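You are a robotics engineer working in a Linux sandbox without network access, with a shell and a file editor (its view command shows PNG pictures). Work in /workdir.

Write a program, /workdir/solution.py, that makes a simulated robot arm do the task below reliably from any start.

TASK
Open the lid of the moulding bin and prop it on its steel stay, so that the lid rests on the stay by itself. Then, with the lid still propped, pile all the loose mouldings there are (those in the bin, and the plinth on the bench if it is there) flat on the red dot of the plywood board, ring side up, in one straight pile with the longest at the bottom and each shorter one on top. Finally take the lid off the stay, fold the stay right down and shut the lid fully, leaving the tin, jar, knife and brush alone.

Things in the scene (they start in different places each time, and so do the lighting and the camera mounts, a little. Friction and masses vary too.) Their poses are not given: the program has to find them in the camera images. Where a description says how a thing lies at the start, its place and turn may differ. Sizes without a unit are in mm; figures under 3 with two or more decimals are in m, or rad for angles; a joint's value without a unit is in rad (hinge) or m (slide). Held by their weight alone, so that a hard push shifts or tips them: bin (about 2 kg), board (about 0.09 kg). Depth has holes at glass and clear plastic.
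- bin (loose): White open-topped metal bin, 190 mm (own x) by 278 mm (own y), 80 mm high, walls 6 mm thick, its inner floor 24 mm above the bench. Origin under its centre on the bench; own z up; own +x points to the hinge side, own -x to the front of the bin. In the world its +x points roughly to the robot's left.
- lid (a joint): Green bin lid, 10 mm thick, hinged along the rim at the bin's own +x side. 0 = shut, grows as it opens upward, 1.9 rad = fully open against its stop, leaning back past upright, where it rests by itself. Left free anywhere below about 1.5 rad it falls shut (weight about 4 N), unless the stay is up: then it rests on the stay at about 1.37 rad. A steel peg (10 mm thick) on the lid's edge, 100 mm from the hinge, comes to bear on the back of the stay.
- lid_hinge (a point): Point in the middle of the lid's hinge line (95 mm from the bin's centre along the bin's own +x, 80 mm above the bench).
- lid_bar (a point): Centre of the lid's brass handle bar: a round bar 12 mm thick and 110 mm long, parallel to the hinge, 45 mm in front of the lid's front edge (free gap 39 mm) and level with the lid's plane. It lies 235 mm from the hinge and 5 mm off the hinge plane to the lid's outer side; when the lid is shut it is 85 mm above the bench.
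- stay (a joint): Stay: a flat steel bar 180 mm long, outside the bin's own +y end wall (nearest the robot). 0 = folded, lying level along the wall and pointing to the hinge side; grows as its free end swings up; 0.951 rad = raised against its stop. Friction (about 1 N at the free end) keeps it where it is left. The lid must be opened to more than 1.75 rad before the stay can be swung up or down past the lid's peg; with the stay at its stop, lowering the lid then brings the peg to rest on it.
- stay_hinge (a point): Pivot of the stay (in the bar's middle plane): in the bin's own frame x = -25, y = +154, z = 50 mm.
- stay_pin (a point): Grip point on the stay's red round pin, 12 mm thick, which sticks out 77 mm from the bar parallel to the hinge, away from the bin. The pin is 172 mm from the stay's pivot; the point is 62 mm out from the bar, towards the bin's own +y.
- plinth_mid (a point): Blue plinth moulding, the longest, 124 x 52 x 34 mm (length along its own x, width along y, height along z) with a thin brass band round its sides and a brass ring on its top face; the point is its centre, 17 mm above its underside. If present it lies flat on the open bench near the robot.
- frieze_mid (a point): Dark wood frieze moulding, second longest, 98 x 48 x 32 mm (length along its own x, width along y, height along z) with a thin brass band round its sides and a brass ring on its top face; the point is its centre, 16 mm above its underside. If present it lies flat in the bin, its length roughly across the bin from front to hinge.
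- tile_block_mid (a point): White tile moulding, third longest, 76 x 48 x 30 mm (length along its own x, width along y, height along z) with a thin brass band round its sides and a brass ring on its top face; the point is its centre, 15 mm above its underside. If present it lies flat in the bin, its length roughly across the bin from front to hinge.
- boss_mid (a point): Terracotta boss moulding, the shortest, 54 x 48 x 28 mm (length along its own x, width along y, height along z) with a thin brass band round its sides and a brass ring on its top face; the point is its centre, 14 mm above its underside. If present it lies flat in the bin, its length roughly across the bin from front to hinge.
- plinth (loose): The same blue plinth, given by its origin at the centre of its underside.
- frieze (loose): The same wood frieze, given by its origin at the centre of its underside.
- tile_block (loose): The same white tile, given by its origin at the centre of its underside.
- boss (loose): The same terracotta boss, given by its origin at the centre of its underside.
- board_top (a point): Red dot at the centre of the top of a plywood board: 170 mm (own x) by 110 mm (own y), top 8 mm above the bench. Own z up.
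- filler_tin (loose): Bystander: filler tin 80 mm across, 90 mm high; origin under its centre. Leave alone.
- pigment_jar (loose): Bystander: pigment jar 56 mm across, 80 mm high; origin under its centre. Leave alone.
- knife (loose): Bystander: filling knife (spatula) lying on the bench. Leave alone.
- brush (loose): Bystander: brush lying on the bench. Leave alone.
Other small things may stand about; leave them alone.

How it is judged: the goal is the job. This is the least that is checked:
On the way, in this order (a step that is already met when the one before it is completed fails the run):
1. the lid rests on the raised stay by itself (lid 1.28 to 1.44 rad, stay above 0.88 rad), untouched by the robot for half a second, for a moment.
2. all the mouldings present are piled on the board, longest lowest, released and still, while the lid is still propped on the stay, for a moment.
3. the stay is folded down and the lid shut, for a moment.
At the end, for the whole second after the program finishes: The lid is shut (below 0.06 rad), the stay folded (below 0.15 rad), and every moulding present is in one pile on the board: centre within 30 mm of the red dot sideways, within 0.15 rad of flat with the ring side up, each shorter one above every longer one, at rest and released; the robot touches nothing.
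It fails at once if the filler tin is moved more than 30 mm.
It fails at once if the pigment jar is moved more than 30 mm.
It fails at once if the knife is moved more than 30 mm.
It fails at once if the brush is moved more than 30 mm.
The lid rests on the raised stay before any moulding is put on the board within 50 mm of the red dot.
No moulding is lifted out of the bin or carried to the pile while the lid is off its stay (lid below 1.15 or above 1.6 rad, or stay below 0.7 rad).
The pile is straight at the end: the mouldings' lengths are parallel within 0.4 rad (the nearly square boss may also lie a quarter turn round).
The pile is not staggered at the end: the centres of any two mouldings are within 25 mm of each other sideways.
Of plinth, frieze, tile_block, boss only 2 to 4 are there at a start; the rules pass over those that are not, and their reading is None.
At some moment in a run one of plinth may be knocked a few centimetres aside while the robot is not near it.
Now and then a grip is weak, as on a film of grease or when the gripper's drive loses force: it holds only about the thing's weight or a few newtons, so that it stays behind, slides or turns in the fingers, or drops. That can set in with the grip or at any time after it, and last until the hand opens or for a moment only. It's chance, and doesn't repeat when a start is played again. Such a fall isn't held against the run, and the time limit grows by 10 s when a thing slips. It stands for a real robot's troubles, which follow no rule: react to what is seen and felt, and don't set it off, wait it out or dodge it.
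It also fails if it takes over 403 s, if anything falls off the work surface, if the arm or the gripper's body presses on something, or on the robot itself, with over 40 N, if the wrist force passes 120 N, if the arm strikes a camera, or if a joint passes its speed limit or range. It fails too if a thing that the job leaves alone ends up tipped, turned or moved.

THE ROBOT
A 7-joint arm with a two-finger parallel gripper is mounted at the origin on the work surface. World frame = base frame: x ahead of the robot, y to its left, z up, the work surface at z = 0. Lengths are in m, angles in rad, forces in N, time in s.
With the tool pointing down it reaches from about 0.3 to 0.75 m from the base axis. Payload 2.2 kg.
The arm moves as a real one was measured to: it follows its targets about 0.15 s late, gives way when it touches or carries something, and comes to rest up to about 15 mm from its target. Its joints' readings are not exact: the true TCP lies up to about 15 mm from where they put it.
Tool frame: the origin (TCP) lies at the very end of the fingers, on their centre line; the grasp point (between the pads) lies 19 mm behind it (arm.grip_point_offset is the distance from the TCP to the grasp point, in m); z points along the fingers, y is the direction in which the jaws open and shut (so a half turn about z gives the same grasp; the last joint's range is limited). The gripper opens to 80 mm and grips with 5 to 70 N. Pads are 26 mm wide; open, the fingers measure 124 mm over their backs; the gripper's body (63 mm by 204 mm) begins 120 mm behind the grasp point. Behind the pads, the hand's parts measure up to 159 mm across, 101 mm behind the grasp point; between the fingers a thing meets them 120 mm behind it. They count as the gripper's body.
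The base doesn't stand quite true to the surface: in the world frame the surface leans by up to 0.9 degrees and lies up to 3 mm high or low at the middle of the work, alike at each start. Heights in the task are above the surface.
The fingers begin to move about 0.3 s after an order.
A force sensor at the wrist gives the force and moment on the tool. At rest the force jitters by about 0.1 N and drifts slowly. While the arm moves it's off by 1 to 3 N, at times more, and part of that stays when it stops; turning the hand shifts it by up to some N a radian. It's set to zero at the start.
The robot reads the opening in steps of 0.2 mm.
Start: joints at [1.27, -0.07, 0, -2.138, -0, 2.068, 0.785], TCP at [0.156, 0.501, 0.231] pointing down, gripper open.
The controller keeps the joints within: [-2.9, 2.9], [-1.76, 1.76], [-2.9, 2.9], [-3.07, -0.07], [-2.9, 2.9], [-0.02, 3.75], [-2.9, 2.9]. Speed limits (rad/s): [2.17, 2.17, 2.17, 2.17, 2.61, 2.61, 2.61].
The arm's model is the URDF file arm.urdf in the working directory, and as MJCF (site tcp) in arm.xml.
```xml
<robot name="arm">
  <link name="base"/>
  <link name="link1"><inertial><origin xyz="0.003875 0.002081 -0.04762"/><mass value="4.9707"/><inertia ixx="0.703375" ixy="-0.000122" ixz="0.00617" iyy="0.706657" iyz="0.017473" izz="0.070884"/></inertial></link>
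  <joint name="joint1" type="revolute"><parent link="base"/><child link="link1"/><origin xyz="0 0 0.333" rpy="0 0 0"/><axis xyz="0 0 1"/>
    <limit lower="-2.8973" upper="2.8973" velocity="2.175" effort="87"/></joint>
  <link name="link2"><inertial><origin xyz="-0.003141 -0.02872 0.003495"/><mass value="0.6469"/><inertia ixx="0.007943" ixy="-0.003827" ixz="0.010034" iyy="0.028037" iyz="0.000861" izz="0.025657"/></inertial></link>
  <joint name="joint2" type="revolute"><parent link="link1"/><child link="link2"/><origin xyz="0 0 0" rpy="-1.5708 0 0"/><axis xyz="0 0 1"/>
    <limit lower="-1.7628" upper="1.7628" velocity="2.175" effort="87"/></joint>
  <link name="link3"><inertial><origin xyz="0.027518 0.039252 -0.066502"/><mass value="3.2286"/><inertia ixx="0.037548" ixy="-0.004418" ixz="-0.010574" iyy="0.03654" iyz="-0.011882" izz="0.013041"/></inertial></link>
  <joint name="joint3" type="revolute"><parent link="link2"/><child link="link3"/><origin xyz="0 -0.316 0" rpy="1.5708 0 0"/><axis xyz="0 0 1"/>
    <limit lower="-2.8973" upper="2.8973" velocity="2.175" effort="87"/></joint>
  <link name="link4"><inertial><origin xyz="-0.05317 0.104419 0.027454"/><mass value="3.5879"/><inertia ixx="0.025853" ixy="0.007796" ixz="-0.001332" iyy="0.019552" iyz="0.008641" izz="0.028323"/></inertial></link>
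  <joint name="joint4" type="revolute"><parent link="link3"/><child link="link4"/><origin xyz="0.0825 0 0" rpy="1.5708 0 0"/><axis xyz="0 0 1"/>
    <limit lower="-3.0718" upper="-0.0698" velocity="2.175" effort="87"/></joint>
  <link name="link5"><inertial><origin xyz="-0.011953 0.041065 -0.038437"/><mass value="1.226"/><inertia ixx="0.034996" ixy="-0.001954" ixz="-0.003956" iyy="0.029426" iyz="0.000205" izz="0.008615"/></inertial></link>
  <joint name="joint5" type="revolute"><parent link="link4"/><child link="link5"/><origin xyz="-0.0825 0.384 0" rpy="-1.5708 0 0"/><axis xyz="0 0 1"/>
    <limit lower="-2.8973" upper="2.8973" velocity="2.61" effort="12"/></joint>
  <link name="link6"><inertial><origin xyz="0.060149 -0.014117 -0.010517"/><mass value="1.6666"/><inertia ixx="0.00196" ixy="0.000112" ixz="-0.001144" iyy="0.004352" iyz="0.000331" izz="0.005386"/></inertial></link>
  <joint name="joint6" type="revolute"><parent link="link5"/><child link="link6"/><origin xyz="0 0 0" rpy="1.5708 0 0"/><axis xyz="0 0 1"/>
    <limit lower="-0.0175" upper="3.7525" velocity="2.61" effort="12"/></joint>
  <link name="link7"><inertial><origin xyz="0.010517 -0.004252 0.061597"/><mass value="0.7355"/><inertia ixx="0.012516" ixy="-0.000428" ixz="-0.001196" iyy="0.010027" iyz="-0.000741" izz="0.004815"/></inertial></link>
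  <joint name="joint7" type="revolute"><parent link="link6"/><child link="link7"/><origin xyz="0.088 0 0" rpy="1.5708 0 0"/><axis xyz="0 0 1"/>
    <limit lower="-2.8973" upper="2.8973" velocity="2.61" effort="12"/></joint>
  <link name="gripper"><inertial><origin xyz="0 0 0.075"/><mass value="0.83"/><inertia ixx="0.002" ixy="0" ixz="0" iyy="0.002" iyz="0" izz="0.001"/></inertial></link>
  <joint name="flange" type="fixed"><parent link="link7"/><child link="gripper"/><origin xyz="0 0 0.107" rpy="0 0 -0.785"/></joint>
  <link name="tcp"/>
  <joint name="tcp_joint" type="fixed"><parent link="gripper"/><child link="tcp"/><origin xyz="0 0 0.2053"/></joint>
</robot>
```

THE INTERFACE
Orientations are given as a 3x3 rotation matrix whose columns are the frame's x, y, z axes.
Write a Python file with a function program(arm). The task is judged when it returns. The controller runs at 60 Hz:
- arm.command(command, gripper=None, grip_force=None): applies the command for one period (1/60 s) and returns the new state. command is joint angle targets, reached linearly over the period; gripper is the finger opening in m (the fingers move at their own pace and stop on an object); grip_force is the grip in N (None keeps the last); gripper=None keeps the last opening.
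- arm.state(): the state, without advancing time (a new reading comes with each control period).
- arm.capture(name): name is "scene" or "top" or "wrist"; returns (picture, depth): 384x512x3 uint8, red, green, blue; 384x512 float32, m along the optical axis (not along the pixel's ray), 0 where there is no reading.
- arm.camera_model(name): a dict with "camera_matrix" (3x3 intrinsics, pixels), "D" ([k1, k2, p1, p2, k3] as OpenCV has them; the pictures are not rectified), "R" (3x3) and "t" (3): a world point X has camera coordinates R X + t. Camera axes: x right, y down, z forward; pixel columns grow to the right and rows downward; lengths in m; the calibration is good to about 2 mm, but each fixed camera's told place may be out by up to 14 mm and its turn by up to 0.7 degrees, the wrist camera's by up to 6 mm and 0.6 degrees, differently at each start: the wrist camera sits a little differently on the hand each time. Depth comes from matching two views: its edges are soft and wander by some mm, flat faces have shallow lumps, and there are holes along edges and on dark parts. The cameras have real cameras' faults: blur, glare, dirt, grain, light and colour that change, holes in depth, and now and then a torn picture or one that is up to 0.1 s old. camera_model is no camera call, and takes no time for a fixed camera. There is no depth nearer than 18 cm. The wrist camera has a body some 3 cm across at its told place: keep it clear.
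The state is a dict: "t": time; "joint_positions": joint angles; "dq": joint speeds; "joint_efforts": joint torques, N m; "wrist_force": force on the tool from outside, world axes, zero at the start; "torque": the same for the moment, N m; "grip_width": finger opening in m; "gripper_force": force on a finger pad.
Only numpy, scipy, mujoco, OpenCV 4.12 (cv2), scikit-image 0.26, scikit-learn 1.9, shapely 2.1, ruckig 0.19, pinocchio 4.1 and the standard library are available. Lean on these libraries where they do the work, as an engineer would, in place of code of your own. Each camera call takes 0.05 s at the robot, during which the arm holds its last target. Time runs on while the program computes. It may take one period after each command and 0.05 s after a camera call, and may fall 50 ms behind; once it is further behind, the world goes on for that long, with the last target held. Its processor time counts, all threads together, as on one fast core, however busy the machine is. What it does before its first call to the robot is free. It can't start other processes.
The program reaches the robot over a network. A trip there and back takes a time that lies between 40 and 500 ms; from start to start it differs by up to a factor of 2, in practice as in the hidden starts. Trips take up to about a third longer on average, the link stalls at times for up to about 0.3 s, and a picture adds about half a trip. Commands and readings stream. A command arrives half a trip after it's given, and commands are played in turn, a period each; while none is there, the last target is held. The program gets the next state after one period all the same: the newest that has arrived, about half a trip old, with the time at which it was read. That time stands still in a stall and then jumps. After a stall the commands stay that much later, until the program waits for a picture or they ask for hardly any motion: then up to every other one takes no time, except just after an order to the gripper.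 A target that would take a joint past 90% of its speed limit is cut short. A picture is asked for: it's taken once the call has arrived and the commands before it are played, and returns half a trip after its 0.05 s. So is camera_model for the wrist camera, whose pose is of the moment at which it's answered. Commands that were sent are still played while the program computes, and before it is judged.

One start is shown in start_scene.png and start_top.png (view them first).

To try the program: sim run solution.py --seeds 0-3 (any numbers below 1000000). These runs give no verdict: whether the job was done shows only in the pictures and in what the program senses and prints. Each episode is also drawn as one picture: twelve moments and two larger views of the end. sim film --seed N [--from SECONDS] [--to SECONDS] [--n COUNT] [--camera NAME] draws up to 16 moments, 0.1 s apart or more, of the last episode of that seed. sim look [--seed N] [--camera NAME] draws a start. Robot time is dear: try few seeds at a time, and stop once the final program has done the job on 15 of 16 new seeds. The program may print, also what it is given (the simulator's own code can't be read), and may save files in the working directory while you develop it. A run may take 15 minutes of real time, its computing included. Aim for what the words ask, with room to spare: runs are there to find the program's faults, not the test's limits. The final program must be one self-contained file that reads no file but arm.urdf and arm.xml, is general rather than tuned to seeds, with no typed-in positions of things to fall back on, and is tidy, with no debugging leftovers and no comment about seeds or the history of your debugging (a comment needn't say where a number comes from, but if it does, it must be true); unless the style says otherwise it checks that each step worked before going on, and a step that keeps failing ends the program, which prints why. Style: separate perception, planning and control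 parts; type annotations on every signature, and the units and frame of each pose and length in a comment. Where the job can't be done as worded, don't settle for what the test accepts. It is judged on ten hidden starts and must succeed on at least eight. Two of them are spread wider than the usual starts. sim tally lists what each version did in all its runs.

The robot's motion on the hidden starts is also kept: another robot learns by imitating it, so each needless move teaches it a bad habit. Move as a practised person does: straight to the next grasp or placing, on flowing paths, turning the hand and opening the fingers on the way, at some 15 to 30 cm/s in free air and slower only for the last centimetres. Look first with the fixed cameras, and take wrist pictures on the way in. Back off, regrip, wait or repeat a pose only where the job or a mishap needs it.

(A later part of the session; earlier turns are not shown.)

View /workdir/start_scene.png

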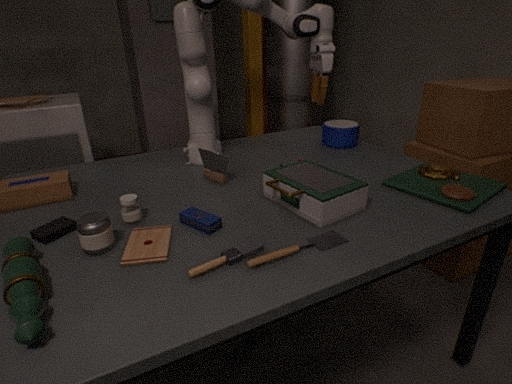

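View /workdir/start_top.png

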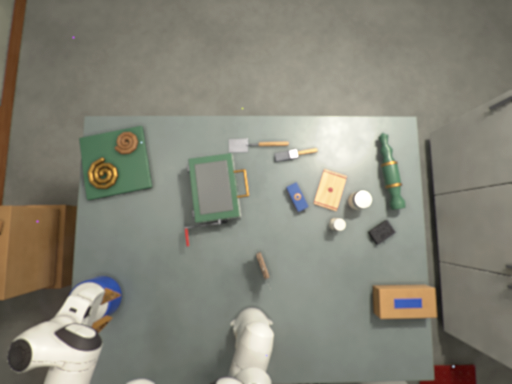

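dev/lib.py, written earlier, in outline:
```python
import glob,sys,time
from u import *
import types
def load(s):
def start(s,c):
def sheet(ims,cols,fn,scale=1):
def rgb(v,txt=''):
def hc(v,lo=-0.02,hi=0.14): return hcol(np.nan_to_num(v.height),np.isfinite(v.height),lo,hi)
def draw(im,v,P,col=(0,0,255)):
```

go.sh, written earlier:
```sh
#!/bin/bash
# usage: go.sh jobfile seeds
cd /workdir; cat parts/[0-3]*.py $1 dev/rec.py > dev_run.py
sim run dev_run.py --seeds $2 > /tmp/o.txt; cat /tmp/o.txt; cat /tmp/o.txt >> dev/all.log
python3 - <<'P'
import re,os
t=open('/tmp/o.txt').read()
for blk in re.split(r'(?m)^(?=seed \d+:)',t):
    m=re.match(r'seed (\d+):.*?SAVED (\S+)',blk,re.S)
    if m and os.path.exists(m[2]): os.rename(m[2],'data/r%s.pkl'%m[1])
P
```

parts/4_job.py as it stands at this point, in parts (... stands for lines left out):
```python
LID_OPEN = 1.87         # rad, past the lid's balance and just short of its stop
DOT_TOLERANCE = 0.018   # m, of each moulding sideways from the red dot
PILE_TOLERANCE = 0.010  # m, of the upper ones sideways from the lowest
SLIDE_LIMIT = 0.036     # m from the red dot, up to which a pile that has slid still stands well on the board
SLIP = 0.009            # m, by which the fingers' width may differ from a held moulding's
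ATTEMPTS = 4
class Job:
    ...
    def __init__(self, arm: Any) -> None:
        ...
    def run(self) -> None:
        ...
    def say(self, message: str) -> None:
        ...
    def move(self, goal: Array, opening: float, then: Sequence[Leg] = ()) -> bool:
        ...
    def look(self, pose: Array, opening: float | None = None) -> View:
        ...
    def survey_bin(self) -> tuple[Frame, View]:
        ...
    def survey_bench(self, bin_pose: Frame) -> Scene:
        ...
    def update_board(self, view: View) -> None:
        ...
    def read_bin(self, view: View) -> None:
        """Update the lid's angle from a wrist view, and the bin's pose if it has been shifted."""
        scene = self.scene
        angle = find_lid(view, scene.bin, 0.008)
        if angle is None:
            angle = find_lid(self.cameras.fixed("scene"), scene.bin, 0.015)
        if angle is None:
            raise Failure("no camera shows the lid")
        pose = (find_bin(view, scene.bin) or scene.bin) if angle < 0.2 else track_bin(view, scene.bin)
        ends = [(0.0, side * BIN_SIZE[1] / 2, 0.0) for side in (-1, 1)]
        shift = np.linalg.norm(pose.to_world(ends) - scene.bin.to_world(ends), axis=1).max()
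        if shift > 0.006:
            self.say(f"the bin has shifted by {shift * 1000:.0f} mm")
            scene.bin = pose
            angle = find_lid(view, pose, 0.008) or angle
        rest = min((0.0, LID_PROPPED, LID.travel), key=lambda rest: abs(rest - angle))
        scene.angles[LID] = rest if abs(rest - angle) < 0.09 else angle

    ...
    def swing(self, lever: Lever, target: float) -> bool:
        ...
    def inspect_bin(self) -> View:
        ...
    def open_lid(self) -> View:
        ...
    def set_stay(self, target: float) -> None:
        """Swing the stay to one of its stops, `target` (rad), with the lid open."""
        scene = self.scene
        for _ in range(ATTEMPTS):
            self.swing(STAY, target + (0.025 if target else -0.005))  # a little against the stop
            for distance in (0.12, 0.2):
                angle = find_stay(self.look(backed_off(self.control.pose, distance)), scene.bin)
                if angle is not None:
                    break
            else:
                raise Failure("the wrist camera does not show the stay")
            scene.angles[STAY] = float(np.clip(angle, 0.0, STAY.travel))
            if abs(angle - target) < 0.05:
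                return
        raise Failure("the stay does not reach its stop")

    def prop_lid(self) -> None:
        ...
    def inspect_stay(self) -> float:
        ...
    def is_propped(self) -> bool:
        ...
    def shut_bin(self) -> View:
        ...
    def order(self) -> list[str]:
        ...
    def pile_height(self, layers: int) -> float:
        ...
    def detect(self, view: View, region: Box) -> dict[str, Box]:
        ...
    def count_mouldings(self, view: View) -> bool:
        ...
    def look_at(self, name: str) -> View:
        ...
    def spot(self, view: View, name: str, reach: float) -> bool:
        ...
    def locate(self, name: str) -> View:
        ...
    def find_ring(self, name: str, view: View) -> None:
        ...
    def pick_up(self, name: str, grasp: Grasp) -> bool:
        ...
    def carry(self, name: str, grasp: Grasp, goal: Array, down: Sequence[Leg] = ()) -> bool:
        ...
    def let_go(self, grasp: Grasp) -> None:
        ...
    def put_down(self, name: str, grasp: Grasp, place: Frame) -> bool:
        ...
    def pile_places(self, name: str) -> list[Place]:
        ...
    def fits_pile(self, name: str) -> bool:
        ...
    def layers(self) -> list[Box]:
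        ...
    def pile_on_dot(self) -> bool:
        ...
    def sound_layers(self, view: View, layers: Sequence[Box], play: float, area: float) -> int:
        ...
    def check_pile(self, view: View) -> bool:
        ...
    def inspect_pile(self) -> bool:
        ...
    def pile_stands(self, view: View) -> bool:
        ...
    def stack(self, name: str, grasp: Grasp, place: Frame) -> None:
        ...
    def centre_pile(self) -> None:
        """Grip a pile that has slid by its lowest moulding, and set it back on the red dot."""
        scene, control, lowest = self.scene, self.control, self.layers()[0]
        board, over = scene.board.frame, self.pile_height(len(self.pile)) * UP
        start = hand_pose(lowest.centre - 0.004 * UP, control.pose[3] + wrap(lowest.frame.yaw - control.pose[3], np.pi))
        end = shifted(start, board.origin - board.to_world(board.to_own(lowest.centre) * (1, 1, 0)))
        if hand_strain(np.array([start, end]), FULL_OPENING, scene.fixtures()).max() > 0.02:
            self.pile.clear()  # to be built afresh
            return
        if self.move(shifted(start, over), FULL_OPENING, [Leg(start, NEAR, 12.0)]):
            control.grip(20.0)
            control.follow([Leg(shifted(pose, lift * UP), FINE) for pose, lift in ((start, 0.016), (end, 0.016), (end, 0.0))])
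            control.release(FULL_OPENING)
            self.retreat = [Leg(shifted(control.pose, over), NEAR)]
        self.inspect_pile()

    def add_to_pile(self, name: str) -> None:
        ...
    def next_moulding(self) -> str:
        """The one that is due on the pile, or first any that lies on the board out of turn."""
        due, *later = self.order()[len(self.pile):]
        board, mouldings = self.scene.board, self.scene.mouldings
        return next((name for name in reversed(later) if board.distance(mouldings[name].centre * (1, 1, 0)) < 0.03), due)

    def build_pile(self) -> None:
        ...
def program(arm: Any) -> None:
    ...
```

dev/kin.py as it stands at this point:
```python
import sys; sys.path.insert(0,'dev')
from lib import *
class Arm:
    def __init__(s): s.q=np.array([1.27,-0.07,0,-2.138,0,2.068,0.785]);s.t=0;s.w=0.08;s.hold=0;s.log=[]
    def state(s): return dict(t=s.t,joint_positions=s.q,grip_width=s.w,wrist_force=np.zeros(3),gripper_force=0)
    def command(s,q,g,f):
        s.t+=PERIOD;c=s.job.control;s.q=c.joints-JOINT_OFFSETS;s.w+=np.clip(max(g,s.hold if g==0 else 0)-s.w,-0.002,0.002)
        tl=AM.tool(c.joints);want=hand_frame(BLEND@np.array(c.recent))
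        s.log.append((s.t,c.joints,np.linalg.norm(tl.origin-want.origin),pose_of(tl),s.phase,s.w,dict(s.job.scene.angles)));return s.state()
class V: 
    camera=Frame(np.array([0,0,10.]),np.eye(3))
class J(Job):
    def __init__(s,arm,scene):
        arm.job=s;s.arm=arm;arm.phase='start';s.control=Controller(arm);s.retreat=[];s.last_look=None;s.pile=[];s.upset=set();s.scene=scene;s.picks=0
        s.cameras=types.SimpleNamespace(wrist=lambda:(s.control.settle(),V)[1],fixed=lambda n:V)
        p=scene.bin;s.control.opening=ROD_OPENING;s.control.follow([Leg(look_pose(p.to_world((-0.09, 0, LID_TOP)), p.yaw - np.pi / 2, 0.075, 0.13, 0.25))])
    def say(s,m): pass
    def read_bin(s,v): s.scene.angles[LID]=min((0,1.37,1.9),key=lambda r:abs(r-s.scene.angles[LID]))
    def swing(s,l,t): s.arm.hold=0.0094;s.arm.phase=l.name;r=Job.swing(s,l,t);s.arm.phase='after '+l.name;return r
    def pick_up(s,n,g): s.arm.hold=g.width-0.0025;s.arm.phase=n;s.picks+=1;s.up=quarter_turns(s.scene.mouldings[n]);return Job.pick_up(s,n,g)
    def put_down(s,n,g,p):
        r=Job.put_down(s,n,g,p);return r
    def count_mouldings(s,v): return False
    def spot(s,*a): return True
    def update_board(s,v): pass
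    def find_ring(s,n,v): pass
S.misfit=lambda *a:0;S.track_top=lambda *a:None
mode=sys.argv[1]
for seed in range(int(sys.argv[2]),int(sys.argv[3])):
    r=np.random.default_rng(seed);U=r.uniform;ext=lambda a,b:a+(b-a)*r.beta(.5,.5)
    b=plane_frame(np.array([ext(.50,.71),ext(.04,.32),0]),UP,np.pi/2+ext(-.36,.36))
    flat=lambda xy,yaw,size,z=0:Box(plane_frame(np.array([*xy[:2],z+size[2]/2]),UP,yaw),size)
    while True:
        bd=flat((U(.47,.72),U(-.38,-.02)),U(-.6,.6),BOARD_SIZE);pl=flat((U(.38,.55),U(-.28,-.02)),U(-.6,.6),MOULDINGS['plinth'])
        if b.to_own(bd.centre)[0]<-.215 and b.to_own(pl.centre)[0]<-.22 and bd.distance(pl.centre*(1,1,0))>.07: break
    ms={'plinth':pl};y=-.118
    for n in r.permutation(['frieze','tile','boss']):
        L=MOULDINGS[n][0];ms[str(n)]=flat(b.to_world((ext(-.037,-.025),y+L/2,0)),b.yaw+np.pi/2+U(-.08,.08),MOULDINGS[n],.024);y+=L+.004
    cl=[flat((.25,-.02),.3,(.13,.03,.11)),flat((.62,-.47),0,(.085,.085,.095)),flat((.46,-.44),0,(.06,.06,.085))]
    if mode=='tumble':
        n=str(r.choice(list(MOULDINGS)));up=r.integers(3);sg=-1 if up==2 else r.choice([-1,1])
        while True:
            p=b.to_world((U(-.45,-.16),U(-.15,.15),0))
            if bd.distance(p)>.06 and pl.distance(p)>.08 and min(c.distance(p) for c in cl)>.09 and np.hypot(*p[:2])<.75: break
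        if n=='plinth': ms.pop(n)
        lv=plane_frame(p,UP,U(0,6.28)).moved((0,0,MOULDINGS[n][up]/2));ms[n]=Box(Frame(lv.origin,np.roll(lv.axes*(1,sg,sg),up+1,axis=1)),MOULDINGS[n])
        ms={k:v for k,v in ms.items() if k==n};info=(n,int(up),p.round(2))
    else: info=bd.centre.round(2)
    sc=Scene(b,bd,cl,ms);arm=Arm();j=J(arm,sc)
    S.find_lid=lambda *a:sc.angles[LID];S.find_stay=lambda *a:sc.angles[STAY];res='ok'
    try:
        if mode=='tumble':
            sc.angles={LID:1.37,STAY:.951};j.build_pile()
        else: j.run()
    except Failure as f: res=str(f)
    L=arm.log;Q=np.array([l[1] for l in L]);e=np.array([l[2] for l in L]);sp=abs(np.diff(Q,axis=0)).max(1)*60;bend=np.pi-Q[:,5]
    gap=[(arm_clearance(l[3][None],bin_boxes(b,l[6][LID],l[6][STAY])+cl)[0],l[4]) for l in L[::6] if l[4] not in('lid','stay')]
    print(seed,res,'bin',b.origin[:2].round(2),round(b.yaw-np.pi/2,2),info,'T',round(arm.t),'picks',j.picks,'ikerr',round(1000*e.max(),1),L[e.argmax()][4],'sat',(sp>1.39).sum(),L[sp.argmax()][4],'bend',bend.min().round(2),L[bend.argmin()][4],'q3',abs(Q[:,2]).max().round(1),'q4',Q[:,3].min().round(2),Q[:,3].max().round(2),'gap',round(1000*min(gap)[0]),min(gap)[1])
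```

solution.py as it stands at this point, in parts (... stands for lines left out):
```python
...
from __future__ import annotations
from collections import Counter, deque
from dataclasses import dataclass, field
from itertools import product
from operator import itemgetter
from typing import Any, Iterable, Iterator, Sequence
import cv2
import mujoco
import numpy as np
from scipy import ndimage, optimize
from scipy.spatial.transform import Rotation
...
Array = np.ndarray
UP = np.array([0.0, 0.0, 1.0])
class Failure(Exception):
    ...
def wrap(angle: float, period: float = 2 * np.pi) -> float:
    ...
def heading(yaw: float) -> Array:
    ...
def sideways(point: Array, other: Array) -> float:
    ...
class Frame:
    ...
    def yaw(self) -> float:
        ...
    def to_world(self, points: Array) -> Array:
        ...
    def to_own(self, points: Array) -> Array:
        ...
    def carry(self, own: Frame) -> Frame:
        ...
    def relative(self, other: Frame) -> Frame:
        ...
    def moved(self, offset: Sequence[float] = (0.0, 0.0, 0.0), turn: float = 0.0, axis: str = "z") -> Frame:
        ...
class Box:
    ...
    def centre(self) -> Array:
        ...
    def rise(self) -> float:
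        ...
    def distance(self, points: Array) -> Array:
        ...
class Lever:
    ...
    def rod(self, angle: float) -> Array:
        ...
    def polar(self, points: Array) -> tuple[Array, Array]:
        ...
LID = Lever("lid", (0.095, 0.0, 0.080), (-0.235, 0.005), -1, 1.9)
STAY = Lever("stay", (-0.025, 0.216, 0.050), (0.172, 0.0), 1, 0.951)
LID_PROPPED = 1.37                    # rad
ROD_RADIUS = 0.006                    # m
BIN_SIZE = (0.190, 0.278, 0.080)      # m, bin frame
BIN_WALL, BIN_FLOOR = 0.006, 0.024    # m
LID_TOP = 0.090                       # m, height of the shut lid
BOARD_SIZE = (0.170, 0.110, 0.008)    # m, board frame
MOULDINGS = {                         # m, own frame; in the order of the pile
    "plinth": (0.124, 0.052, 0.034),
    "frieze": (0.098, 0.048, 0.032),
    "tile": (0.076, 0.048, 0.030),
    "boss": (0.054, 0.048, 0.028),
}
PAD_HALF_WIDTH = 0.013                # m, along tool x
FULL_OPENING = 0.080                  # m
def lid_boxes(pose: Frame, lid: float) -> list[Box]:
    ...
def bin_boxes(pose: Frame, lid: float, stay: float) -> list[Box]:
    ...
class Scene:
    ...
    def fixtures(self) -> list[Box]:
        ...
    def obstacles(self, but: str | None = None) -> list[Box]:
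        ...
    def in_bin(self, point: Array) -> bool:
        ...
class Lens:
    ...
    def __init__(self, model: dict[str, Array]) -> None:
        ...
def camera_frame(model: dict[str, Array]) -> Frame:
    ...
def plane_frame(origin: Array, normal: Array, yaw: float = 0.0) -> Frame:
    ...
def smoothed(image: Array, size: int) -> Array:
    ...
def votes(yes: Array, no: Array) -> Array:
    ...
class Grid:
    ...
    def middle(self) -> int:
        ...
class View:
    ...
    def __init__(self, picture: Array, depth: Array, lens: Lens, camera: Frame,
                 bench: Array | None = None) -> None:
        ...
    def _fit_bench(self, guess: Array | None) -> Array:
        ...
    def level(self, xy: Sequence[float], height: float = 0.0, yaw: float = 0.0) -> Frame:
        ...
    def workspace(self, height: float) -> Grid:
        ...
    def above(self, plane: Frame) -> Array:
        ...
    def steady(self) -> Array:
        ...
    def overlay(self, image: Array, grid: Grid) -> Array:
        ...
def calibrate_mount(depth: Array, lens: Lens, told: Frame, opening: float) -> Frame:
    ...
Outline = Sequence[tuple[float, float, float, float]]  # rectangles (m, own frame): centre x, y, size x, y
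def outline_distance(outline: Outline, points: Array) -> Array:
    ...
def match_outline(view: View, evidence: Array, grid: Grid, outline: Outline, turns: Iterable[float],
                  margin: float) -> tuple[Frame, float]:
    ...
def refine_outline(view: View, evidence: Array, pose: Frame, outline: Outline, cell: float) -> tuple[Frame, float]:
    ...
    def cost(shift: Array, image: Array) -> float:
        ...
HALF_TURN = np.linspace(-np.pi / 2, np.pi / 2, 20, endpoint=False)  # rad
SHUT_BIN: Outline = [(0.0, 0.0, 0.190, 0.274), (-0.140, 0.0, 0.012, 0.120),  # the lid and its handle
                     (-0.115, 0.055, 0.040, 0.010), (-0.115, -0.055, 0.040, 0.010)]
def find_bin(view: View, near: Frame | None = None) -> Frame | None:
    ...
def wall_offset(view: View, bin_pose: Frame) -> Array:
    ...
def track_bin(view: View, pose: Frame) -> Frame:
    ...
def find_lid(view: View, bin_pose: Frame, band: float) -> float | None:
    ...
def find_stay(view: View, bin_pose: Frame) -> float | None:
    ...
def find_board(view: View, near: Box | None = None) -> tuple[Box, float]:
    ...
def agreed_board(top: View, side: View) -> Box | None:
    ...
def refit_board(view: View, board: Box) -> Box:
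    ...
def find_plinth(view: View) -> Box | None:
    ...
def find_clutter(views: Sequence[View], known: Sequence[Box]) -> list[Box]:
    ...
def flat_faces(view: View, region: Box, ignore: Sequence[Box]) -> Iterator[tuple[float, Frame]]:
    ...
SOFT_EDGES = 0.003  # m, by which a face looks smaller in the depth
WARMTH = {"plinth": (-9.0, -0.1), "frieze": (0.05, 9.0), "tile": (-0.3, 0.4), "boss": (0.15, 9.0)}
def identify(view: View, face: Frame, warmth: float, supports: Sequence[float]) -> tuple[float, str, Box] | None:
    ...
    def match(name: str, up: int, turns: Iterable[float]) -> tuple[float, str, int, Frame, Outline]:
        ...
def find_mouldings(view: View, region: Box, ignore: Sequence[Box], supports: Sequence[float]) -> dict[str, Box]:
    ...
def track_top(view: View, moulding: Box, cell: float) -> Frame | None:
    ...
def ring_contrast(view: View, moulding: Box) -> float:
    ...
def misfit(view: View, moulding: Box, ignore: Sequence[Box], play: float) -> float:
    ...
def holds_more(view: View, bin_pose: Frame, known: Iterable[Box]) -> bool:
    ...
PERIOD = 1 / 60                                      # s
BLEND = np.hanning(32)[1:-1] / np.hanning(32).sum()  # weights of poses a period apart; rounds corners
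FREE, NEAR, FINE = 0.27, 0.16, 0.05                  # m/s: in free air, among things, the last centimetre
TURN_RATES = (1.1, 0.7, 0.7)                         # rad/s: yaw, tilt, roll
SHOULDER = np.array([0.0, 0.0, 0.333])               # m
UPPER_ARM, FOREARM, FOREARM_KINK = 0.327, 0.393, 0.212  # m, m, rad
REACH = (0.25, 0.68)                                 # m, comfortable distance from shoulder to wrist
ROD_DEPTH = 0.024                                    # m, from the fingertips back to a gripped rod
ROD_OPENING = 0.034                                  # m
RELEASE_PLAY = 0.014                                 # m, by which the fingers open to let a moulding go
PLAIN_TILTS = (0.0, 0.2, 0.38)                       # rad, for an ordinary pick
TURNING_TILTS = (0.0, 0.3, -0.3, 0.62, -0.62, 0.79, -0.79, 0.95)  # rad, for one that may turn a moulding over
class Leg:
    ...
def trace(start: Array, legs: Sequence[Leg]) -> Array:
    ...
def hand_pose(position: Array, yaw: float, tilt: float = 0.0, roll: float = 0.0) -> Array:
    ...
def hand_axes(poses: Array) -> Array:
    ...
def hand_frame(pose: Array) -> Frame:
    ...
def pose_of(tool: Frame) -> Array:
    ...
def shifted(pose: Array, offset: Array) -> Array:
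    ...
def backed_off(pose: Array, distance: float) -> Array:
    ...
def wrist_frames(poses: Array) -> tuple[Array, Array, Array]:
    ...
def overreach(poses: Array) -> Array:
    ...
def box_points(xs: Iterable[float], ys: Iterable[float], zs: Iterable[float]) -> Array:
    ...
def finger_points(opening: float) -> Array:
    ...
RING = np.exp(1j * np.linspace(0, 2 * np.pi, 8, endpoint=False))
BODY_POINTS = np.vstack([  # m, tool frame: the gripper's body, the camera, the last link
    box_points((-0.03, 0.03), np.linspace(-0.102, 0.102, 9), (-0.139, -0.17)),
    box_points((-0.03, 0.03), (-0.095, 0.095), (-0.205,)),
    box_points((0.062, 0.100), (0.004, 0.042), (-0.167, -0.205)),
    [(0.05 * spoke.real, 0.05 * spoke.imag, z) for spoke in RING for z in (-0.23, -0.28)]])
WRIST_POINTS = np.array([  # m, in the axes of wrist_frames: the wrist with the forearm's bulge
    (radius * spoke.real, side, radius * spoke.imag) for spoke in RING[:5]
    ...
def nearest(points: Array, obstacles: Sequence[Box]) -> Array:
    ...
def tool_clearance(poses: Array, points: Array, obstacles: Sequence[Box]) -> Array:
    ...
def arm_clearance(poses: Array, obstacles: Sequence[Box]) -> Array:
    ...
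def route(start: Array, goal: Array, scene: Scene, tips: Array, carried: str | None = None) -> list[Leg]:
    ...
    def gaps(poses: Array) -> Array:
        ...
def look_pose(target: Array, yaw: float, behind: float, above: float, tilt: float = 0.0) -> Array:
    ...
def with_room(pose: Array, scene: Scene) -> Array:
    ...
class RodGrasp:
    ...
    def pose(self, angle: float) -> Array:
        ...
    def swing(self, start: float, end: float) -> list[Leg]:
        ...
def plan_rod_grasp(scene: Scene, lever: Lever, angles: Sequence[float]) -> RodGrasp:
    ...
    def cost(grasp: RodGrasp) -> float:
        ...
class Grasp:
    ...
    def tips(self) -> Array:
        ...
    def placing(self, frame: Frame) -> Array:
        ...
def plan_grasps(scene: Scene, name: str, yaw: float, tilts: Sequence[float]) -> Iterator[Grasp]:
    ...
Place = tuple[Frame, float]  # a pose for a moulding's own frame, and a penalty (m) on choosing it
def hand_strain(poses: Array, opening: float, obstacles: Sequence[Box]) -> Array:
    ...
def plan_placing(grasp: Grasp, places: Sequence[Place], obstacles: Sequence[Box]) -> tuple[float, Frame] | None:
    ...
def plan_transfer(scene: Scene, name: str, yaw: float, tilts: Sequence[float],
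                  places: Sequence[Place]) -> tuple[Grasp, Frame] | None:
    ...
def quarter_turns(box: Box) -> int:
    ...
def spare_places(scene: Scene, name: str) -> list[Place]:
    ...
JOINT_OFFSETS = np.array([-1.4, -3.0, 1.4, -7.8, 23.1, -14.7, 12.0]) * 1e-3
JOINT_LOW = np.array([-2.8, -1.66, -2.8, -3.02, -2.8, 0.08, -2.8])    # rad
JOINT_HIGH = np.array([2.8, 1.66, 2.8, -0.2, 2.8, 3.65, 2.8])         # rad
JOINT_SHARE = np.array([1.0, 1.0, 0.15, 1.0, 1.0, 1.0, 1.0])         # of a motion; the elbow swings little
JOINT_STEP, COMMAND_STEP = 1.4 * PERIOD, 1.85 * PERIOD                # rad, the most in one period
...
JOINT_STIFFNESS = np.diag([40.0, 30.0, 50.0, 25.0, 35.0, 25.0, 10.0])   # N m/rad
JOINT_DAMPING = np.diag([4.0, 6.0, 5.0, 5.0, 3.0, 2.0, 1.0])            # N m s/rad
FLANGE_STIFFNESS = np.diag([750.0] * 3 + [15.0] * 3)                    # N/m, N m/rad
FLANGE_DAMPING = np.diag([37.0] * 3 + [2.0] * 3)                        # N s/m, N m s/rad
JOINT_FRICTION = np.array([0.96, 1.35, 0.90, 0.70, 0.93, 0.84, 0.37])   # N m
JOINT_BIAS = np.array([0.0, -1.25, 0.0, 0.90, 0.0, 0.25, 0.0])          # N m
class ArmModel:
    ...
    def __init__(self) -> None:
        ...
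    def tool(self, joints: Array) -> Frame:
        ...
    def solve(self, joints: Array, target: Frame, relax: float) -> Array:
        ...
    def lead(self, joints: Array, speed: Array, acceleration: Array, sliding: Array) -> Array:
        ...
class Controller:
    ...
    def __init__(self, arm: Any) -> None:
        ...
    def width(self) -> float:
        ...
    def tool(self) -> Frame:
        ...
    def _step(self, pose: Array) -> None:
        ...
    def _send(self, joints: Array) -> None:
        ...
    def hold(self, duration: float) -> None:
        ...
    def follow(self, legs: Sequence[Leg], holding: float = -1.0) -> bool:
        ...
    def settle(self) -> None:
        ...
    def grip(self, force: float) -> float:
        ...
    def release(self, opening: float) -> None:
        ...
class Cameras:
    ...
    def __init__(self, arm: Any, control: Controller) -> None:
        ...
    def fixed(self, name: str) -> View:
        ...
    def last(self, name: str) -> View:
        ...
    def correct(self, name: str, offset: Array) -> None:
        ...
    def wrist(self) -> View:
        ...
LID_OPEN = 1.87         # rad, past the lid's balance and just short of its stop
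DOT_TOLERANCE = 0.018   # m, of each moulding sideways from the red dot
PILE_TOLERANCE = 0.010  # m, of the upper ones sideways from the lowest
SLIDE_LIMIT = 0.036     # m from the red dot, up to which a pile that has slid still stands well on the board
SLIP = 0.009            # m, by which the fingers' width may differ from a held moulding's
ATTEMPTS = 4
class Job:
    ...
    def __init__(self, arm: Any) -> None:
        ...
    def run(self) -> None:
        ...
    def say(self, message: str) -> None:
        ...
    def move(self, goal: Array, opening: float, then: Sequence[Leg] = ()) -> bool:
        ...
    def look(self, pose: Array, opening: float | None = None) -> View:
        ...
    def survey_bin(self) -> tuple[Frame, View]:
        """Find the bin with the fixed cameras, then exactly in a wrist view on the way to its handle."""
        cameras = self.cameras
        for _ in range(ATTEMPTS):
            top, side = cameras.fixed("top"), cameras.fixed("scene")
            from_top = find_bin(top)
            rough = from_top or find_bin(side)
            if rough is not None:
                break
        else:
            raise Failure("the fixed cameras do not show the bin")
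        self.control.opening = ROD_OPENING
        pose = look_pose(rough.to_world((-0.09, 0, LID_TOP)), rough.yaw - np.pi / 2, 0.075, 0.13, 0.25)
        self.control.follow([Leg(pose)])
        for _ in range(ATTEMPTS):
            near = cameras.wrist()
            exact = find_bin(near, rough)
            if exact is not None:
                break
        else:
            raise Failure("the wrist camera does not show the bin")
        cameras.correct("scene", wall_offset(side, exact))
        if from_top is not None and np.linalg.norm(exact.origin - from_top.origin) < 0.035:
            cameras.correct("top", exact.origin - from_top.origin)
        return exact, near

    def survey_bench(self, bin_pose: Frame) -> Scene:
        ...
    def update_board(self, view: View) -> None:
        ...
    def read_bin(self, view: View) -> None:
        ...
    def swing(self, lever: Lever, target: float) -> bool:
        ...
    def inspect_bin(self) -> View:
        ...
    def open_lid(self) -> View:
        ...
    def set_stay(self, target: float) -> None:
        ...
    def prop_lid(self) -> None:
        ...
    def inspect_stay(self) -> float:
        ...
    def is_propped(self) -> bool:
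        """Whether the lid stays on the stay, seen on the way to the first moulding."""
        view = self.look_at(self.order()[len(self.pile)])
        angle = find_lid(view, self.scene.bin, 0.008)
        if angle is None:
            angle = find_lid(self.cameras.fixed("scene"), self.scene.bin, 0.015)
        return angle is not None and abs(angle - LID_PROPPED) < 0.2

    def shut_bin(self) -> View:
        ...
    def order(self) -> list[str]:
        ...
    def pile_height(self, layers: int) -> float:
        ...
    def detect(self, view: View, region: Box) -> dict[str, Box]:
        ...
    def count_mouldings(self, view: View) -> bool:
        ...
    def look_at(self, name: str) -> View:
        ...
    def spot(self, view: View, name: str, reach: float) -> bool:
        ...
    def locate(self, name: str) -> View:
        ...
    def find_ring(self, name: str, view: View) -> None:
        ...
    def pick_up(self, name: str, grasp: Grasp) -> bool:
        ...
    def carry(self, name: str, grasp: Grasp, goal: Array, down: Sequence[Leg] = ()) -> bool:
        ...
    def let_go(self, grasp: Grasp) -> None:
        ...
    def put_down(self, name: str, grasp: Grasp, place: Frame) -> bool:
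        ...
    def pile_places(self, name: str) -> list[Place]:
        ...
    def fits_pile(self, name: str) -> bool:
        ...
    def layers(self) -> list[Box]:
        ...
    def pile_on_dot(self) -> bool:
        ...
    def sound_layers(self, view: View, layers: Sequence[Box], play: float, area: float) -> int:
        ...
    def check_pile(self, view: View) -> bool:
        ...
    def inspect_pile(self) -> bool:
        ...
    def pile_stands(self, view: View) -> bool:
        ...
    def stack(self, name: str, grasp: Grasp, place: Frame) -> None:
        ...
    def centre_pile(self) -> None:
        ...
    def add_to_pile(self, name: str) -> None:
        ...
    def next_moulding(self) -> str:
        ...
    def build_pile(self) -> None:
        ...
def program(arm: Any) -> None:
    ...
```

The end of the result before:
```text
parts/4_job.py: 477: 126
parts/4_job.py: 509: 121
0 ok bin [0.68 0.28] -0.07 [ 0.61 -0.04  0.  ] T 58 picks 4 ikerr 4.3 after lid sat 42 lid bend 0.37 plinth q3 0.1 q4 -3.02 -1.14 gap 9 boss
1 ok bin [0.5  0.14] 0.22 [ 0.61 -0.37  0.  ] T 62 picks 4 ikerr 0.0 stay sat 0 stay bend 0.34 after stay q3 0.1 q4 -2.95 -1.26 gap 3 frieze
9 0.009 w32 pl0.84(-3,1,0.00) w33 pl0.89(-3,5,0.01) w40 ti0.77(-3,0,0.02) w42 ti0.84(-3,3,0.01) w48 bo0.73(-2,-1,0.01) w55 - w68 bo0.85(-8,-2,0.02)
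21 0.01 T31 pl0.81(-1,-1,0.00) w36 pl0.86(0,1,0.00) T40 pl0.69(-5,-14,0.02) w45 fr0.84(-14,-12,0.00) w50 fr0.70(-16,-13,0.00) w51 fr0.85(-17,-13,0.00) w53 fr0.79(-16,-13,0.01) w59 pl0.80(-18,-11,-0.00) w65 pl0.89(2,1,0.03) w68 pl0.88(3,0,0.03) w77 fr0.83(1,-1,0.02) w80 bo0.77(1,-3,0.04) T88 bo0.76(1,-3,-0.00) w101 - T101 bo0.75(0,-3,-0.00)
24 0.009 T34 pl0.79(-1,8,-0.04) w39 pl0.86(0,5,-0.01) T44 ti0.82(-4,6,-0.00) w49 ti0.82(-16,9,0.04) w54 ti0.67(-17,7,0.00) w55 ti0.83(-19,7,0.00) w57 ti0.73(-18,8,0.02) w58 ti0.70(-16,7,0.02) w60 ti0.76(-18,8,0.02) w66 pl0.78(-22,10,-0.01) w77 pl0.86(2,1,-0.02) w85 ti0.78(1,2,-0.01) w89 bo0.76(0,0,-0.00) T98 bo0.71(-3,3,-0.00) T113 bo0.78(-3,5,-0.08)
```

```bash
cd /workdir && python3 - <<'E'
p='parts/4_job.py';s=open(p).read()
s=s.replace("""            control.follow([Leg(shifted(pose, lift * UP), FINE) for pose, lift in ((start, 0.016), (end, 0.016), (end, 0.0))])
""","""            control.follow([*(Leg(shifted(pose, 0.016 * UP), FINE) for pose in (start, end)), Leg(end, FINE)])
""")
s=s.replace("""        board, mouldings = self.scene.board, self.scene.mouldings
        return next((name for name in reversed(later) if board.distance(mouldings[name].centre * (1, 1, 0)) < 0.03), due)
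""","""        scene = self.scene
        in_the_way = [name for name in later if scene.board.distance(scene.mouldings[name].centre * (1, 1, 0)) < 0.03]
        return in_the_way[-1] if in_the_way else due
""")
open(p,'w').write(s)
E
dev/go.sh dev/dbg.py 21,24 | grep -v -e SAVED -e printed
```

```text
seed 21: ran (78.82 s, 1.31 s of it while the program computed)
  peaks (forces smoothed over 0.04 s; joint_speed as a share of its limit): {'wrist_N': 8.64, 'joint_speed': 0.62}
       bin [0.59 0.27 0.  ] 0.05 board [-391.  -45.    4.]
      10.8 s  in the bin: boss, frieze
      24.1 s  the lid rests on the stay
       grasp 24.1 plinth [-408.  191.   14.] up [-0.01 -0.    1.  ] ypr [ 0.34 -0.   -0.  ] open 0.064 d 9 arm [40. 40.] fing 5 over 0 to [ 0.65 -0.11  0.02  0.43 -0.   -0.  ]
          misfit 31.2 0.124 top 0.013 203
       grasp 31.2 frieze [-28.   1.  40.] up [-0.01 -0.01  1.  ] ypr [0.02 0.   0.14] open 0.056 d 1 arm [14. 22.] fing 4 over 0 to [ 0.65 -0.11  0.06  0.43 -0.   -0.  ]
          misfit 40.0 0.124 top 0.013 240
          misfit 40.0 0.098 top 0.013 448
      42.4 s  the pile is 19 mm from the dot
       grasp 42.4 boss [-28.  81.  39.] up [0.01 0.01 1.  ] ypr [-0.01  0.    0.14] open 0.056 d 1 arm [14. 25.] fing 3 over 0 to [ 0.64 -0.13  0.09  0.44 -0.   -0.  ]
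      56.6 s  the pile is 1 mm from the dot
      56.6 s  the pile is complete
      63.5 s  in the bin: nothing
      76.8 s  the stay is folded and the lid shut
      76.8 s  done
seed 24: ran (82.36 s, 1.35 s of it while the program computed)
  peaks (forces smoothed over 0.04 s; joint_speed as a share of its limit): {'wrist_N': 7.6, 'joint_speed': 0.74}
       bin [0.57 0.21 0.  ] -0.1 board [-414. -144.    4.]
      11.8 s  the bin has shifted by 9 mm
      11.8 s  in the bin: boss, tile
      25.8 s  the lid rests on the stay
       grasp 25.8 plinth [-348.  104.   18.] up [-0.01  0.    1.  ] ypr [ 0.05 -0.    0.  ] open 0.074 d 9 arm [40. 40.] fing 9 over 0 to [ 0.67 -0.22  0.02 -0.1   0.   -0.  ]
       grasp 33.6 tile [-28. -77.  40.] up [ 0.01 -0.    1.  ] ypr [-0.06  0.    0.15] open 0.056 d 1 arm [14. 24.] fing 3 over 0 to [ 0.67 -0.22  0.06 -0.1  -0.    0.  ]
       grasp 43.4 boss [-31.   2.  39.] up [ 0.01 -0.    1.  ] ypr [-0.07  0.    0.1 ] open 0.056 d 5 arm [11. 18.] fing 2 over 0 to [ 0.67 -0.22  0.08 -0.1  -0.    0.  ]
      48.9 s  the pile is 18 mm from the dot
      58.1 s  the pile is 0 mm from the dot
      58.1 s  the pile is complete
      65.5 s  in the bin: nothing
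      79.9 s  the stay is folded and the lid shut
      79.9 s  done
seed 21 drawn, picture: /workdir/pics/film_64_21.png
seed 24 drawn, picture: /workdir/pics/film_64_24.png
2 run
```

```bash
cd /workdir && cat > /tmp/j.py <<'E'
import sys; sys.path.insert(0,'dev')
from lib import *
ims=[]
for s in sys.argv[1:]:
    R,V=load(s);b=find_bin(V[3],find_bin(V[1]));o=[]
    d=lambda p:'(%d,%d,%.3f)'%(*(1000*b.to_own(p.origin)[:2]).round(),p.yaw-b.yaw)
    o.append('top '+d(find_bin(V[1])))
    W=[(i,v) for i,v in enumerate(V) if i>3 and v.name=='wrist']
    for i,v in W[:-1]:
        if b.to_own(v.camera.origin)[0]>-0.12: o.append('%d:'%i+d(track_bin(v,b)))
    e=find_bin(W[-1][1],b);o.append('end '+d(e))
    print(s,' '.join(o))
    if s=='24':
        for v,z in ((V[3],.09),(V[4],.08),(W[-1][1],.09)):
            for im in (rgb(v),hc(v)):
                draw(im,v,rect(b,.19,.278,z));ims.append(im)
sheet(ims,2,'pics/a.png',1.2)
E
OMP_NUM_THREADS=1 python3 /tmp/j.py 24 21 22 23 17 18
```

View /workdir/pics/a.png

```text
24 top (14,7,-0.001) 4:(1,-8,-0.001) 5:(1,-7,0.008) 8:(0,0,0.009) 11:(2,-6,0.005) 16:(0,-8,0.002) 18:(0,-8,0.001) end (0,-6,-0.001)
21 top (12,-12,-0.014) 4:(0,0,0.001) 5:(-1,0,0.017) 8:(0,0,0.018) 11:(1,0,0.017) 17:(-1,0,0.009) 19:(0,0,0.008) end (-1,1,0.002)
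22 top (-4,5,-0.010) 5:(0,-1,0.003) 6:(1,-1,0.027) 7:(-1,0,0.024) 8:(0,0,0.021) 12:(-1,-2,0.020) 14:(1,-1,0.017) end (-1,0,0.009)
23 top (-7,-2,-0.010) 4:(2,2,-0.002) 5:(1,2,0.022) 8:(1,-1,0.020) 11:(1,0,0.016) 21:(1,2,0.012) 23:(2,1,0.016) end (-1,2,-0.003)
17 top (11,15,0.004) 4:(0,1,-0.001) 5:(-1,1,0.018) 8:(1,0,0.012) 11:(0,0,0.012) 15:(-1,1,0.011) 17:(-1,1,0.007) end (0,0,0.001)
18 top (6,-5,0.011) 4:(1,1,-0.004) 5:(0,1,0.015) 8:(4,0,0.008) 11:(1,0,0.009) 23:(0,1,0.001) 25:(0,1,0.002) end (0,0,0.000)
```

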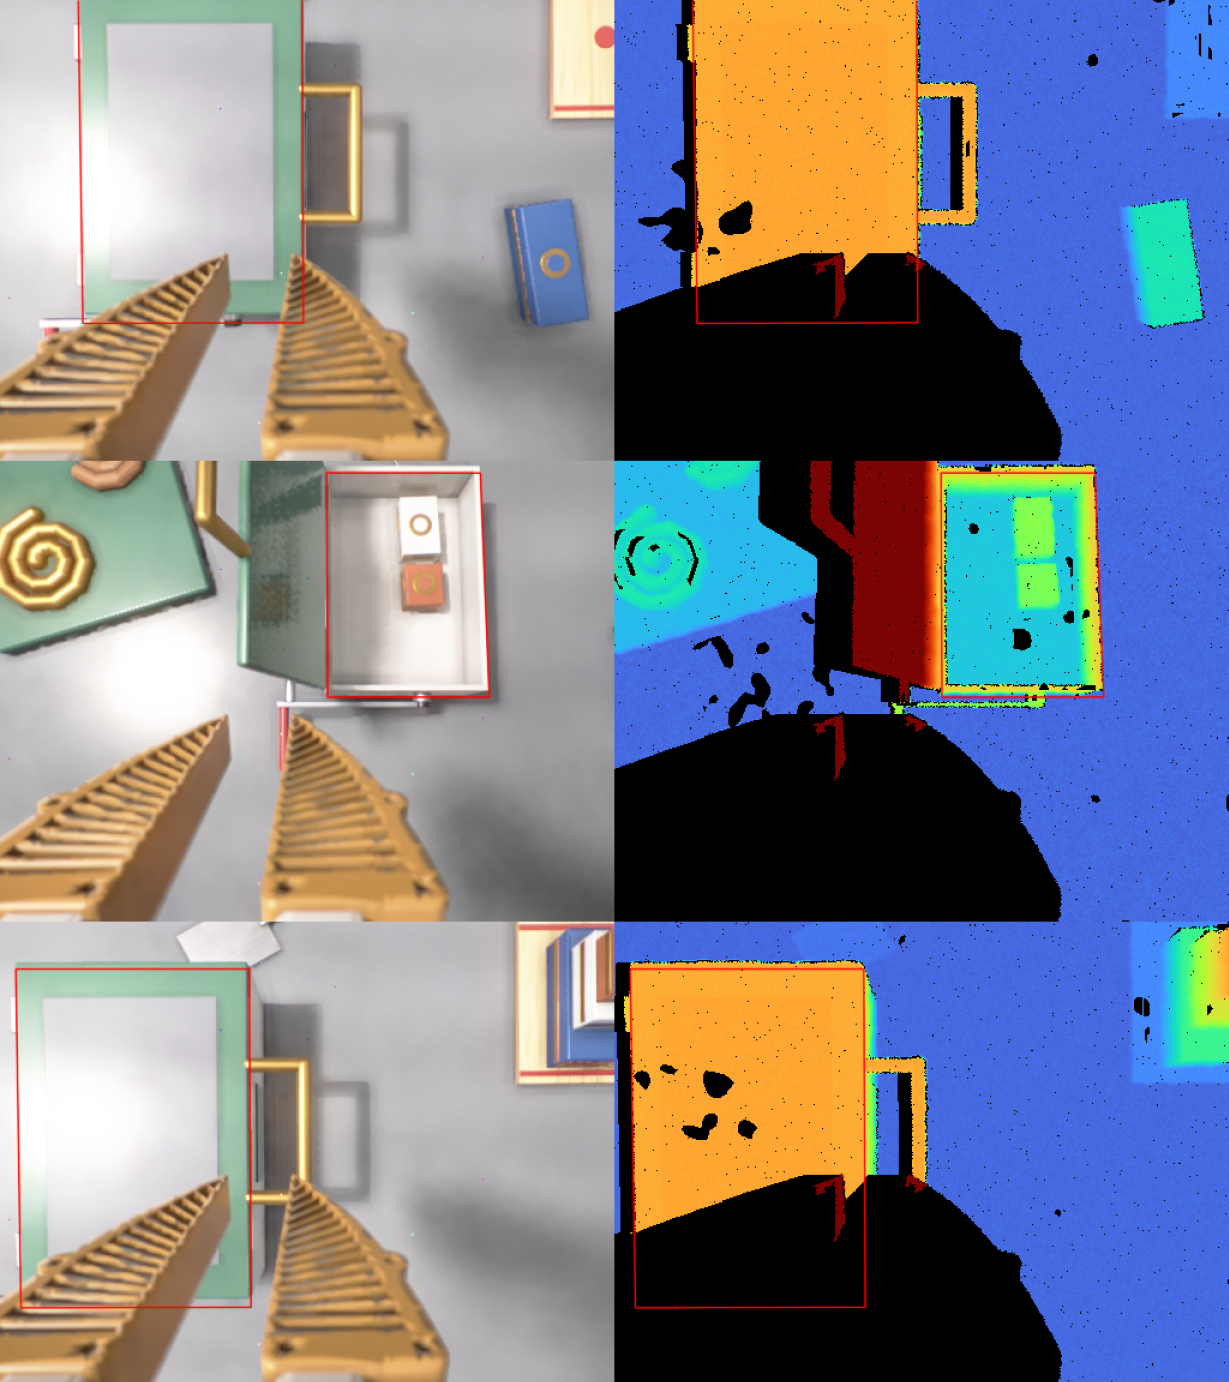

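```bash
cd /workdir && python3 - <<'E'
p='parts/4_job.py';s=open(p).read()
s=s.replace("rough.yaw - np.pi / 2, 0.075, 0.13, 0.25)","rough.yaw - np.pi / 2, 0.055, 0.135, 0.25)")
s=s.replace('''        """Whether the lid stays on the stay, seen on the way to the first moulding."""
        view = self.look_at(self.order()[len(self.pile)])
''','''        """Whether the lid stays on the stay, seen on the way to the next moulding or to the finished pile."""
        view = self.look_at(self.next_moulding() if len(self.pile) < len(self.order()) else self.pile[-1])
''')
open(p,'w').write(s)
E
cat parts/[0-4]*.py > solution.py
sed 's/^mode=sys.argv\[1\]/\
_sb=Job.shut_bin\
def sb(s):\
    r=_sb(s)\
    if not hasattr(s,"kn"):\
        s.kn=1\
        for n in s.pile: s.scene.mouldings[n]=Box(s.scene.mouldings[n].frame.moved((0.025,0.01,0)),MOULDINGS[n])\
    return r\
J.shut_bin=sb\
def cp(s):\
    s.arm.hold=0.05;s.arm.phase="centre";Job.centre_pile(s);print("centre",len(s.pile))\
    for n in s.pile: s.scene.mouldings[n]=Box(s.scene.mouldings[n].frame.moved((-0.025,-0.01,0)),MOULDINGS[n])\
J.centre_pile=cp\
mode=sys.argv[1]/' dev/kin.py > dev/kin2.py; OMP_NUM_THREADS=1 python3 dev/kin2.py wide 5 15
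cat > /tmp/k.py <<'E'
import sys; sys.path.insert(0,'dev')
from lib import *
b=plane_frame(np.array([.6,.18,0]),UP,np.pi/2);flat=lambda xy,yaw,size,z=0:Box(plane_frame(np.array([*xy[:2],z+size[2]/2]),UP,yaw),size)
bd=flat((.62,-.22),0,BOARD_SIZE)
for n in ('frieze','tile','boss'):
  for y in (0,.075):
    for dy in (0,.3,.8,1.57):
        row=''
        for x in np.arange(-.064,.05,.008):
            m=flat(b.to_world((x,y,0)),b.yaw+np.pi/2+dy,MOULDINGS[n],.024)
            c=b.to_own(m.frame.to_world(box_points((-.5,.5),(-.5,.5),(0,))*m.size))
            if abs(c[:,0]).max()>.089 or abs(c[:,1]).max()>.133: row+=' ';continue
            sc=Scene(b,bd,[],{n:m});sc.angles={LID:1.37,STAY:.951}
            row+='#' if any(True for _ in plan_grasps(sc,n,0,TURNING_TILTS)) else '.'
        print(n,y,dy,row)
E
OMP_NUM_THREADS=1 python3 /tmp/k.py
```

```text
centre 4
5 ok bin [0.66 0.05] 0.35 [ 0.71 -0.27  0.  ] T 94 picks 4 ikerr 3.9 centre sat 17 plinth bend 0.44 after stay q3 0.1 q4 -2.72 -0.94 gap 4 tile
centre 4
6 ok bin [0.65 0.18] 0.22 [ 0.69 -0.25  0.  ] T 97 picks 4 ikerr 2.3 lid sat 10 centre bend 0.46 lid q3 0.0 q4 -2.5 -1.12 gap 2 frieze
centre 4
7 ok bin [0.69 0.07] -0.36 [ 0.67 -0.21  0.  ] T 92 picks 4 ikerr 3.3 after lid sat 19 after lid bend 0.36 lid q3 0.1 q4 -2.77 -1.3 gap 7 tile
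centre 4
8 ok bin [0.53 0.27] 0.06 [ 0.67 -0.23  0.  ] T 99 picks 4 ikerr 0.9 stay sat 12 after lid bend 0.37 after stay q3 0.1 q4 -2.71 -1.31 gap 7 boss
centre 0
9 ok bin [0.69 0.15] -0.36 [ 0.7  -0.35  0.  ] T 133 picks 11 ikerr 4.5 boss sat 274 lid bend 0.31 tile q3 0.1 q4 -2.87 -0.98 gap 4 tile
centre 4
10 ok bin [0.7  0.31] 0.31 [ 0.5  -0.05  0.  ] T 101 picks 4 ikerr 3.8 lid sat 136 plinth bend 0.35 lid q3 0.1 q4 -2.4 -1.23 gap 12 frieze
centre 4
11 ok bin [0.51 0.32] -0.34 [ 0.49 -0.33  0.  ] T 104 picks 4 ikerr 0.0 after lid sat 2 plinth bend 0.47 tile q3 0.1 q4 -2.7 -1.28 gap 13 frieze
centre 4
12 ok bin [0.51 0.19] 0.14 [ 0.53 -0.31  0.  ] T 99 picks 4 ikerr 0.0 stay sat 0 after lid bend 0.4 after stay q3 0.1 q4 -2.91 -1.79 gap 6 tile
centre 4
13 ok bin [0.69 0.04] 0.36 [ 0.68 -0.33  0.  ] T 95 picks 4 ikerr 4.1 centre sat 36 plinth bend 0.43 boss q3 0.1 q4 -2.62 -0.94 gap 1 frieze
centre 4
14 ok bin [0.68 0.2 ] -0.07 [ 0.66 -0.36  0.  ] T 102 picks 4 ikerr 0.0 lid sat 0 after lid bend 0.41 after stay q3 0.1 q4 -2.61 -1.12 gap 12 frieze
frieze 0 0 ###############
frieze 0 0.3   #############
frieze 0 0.8     #########  
frieze 0 1.57     #########  
frieze 0.075 0 ###############
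frieze 0.075 0.3   #############
frieze 0.075 0.8     #########  
frieze 0.075 1.57     #########  
tile 0 0 ###############
tile 0 0.3   #############
tile 0 0.8    ########### 
tile 0 1.57   #############
tile 0.075 0 ###############
tile 0.075 0.3   #############
tile 0.075 0.8    ########### 
tile 0.075 1.57   #############
boss 0 0 ###############
boss 0 0.3  ##############
boss 0 0.8   #############
boss 0 1.57  ##############
boss 0.075 0 ###############
boss 0.075 0.3  ##############
boss 0.075 0.8   #############
boss 0.075 1.57  ##############
```

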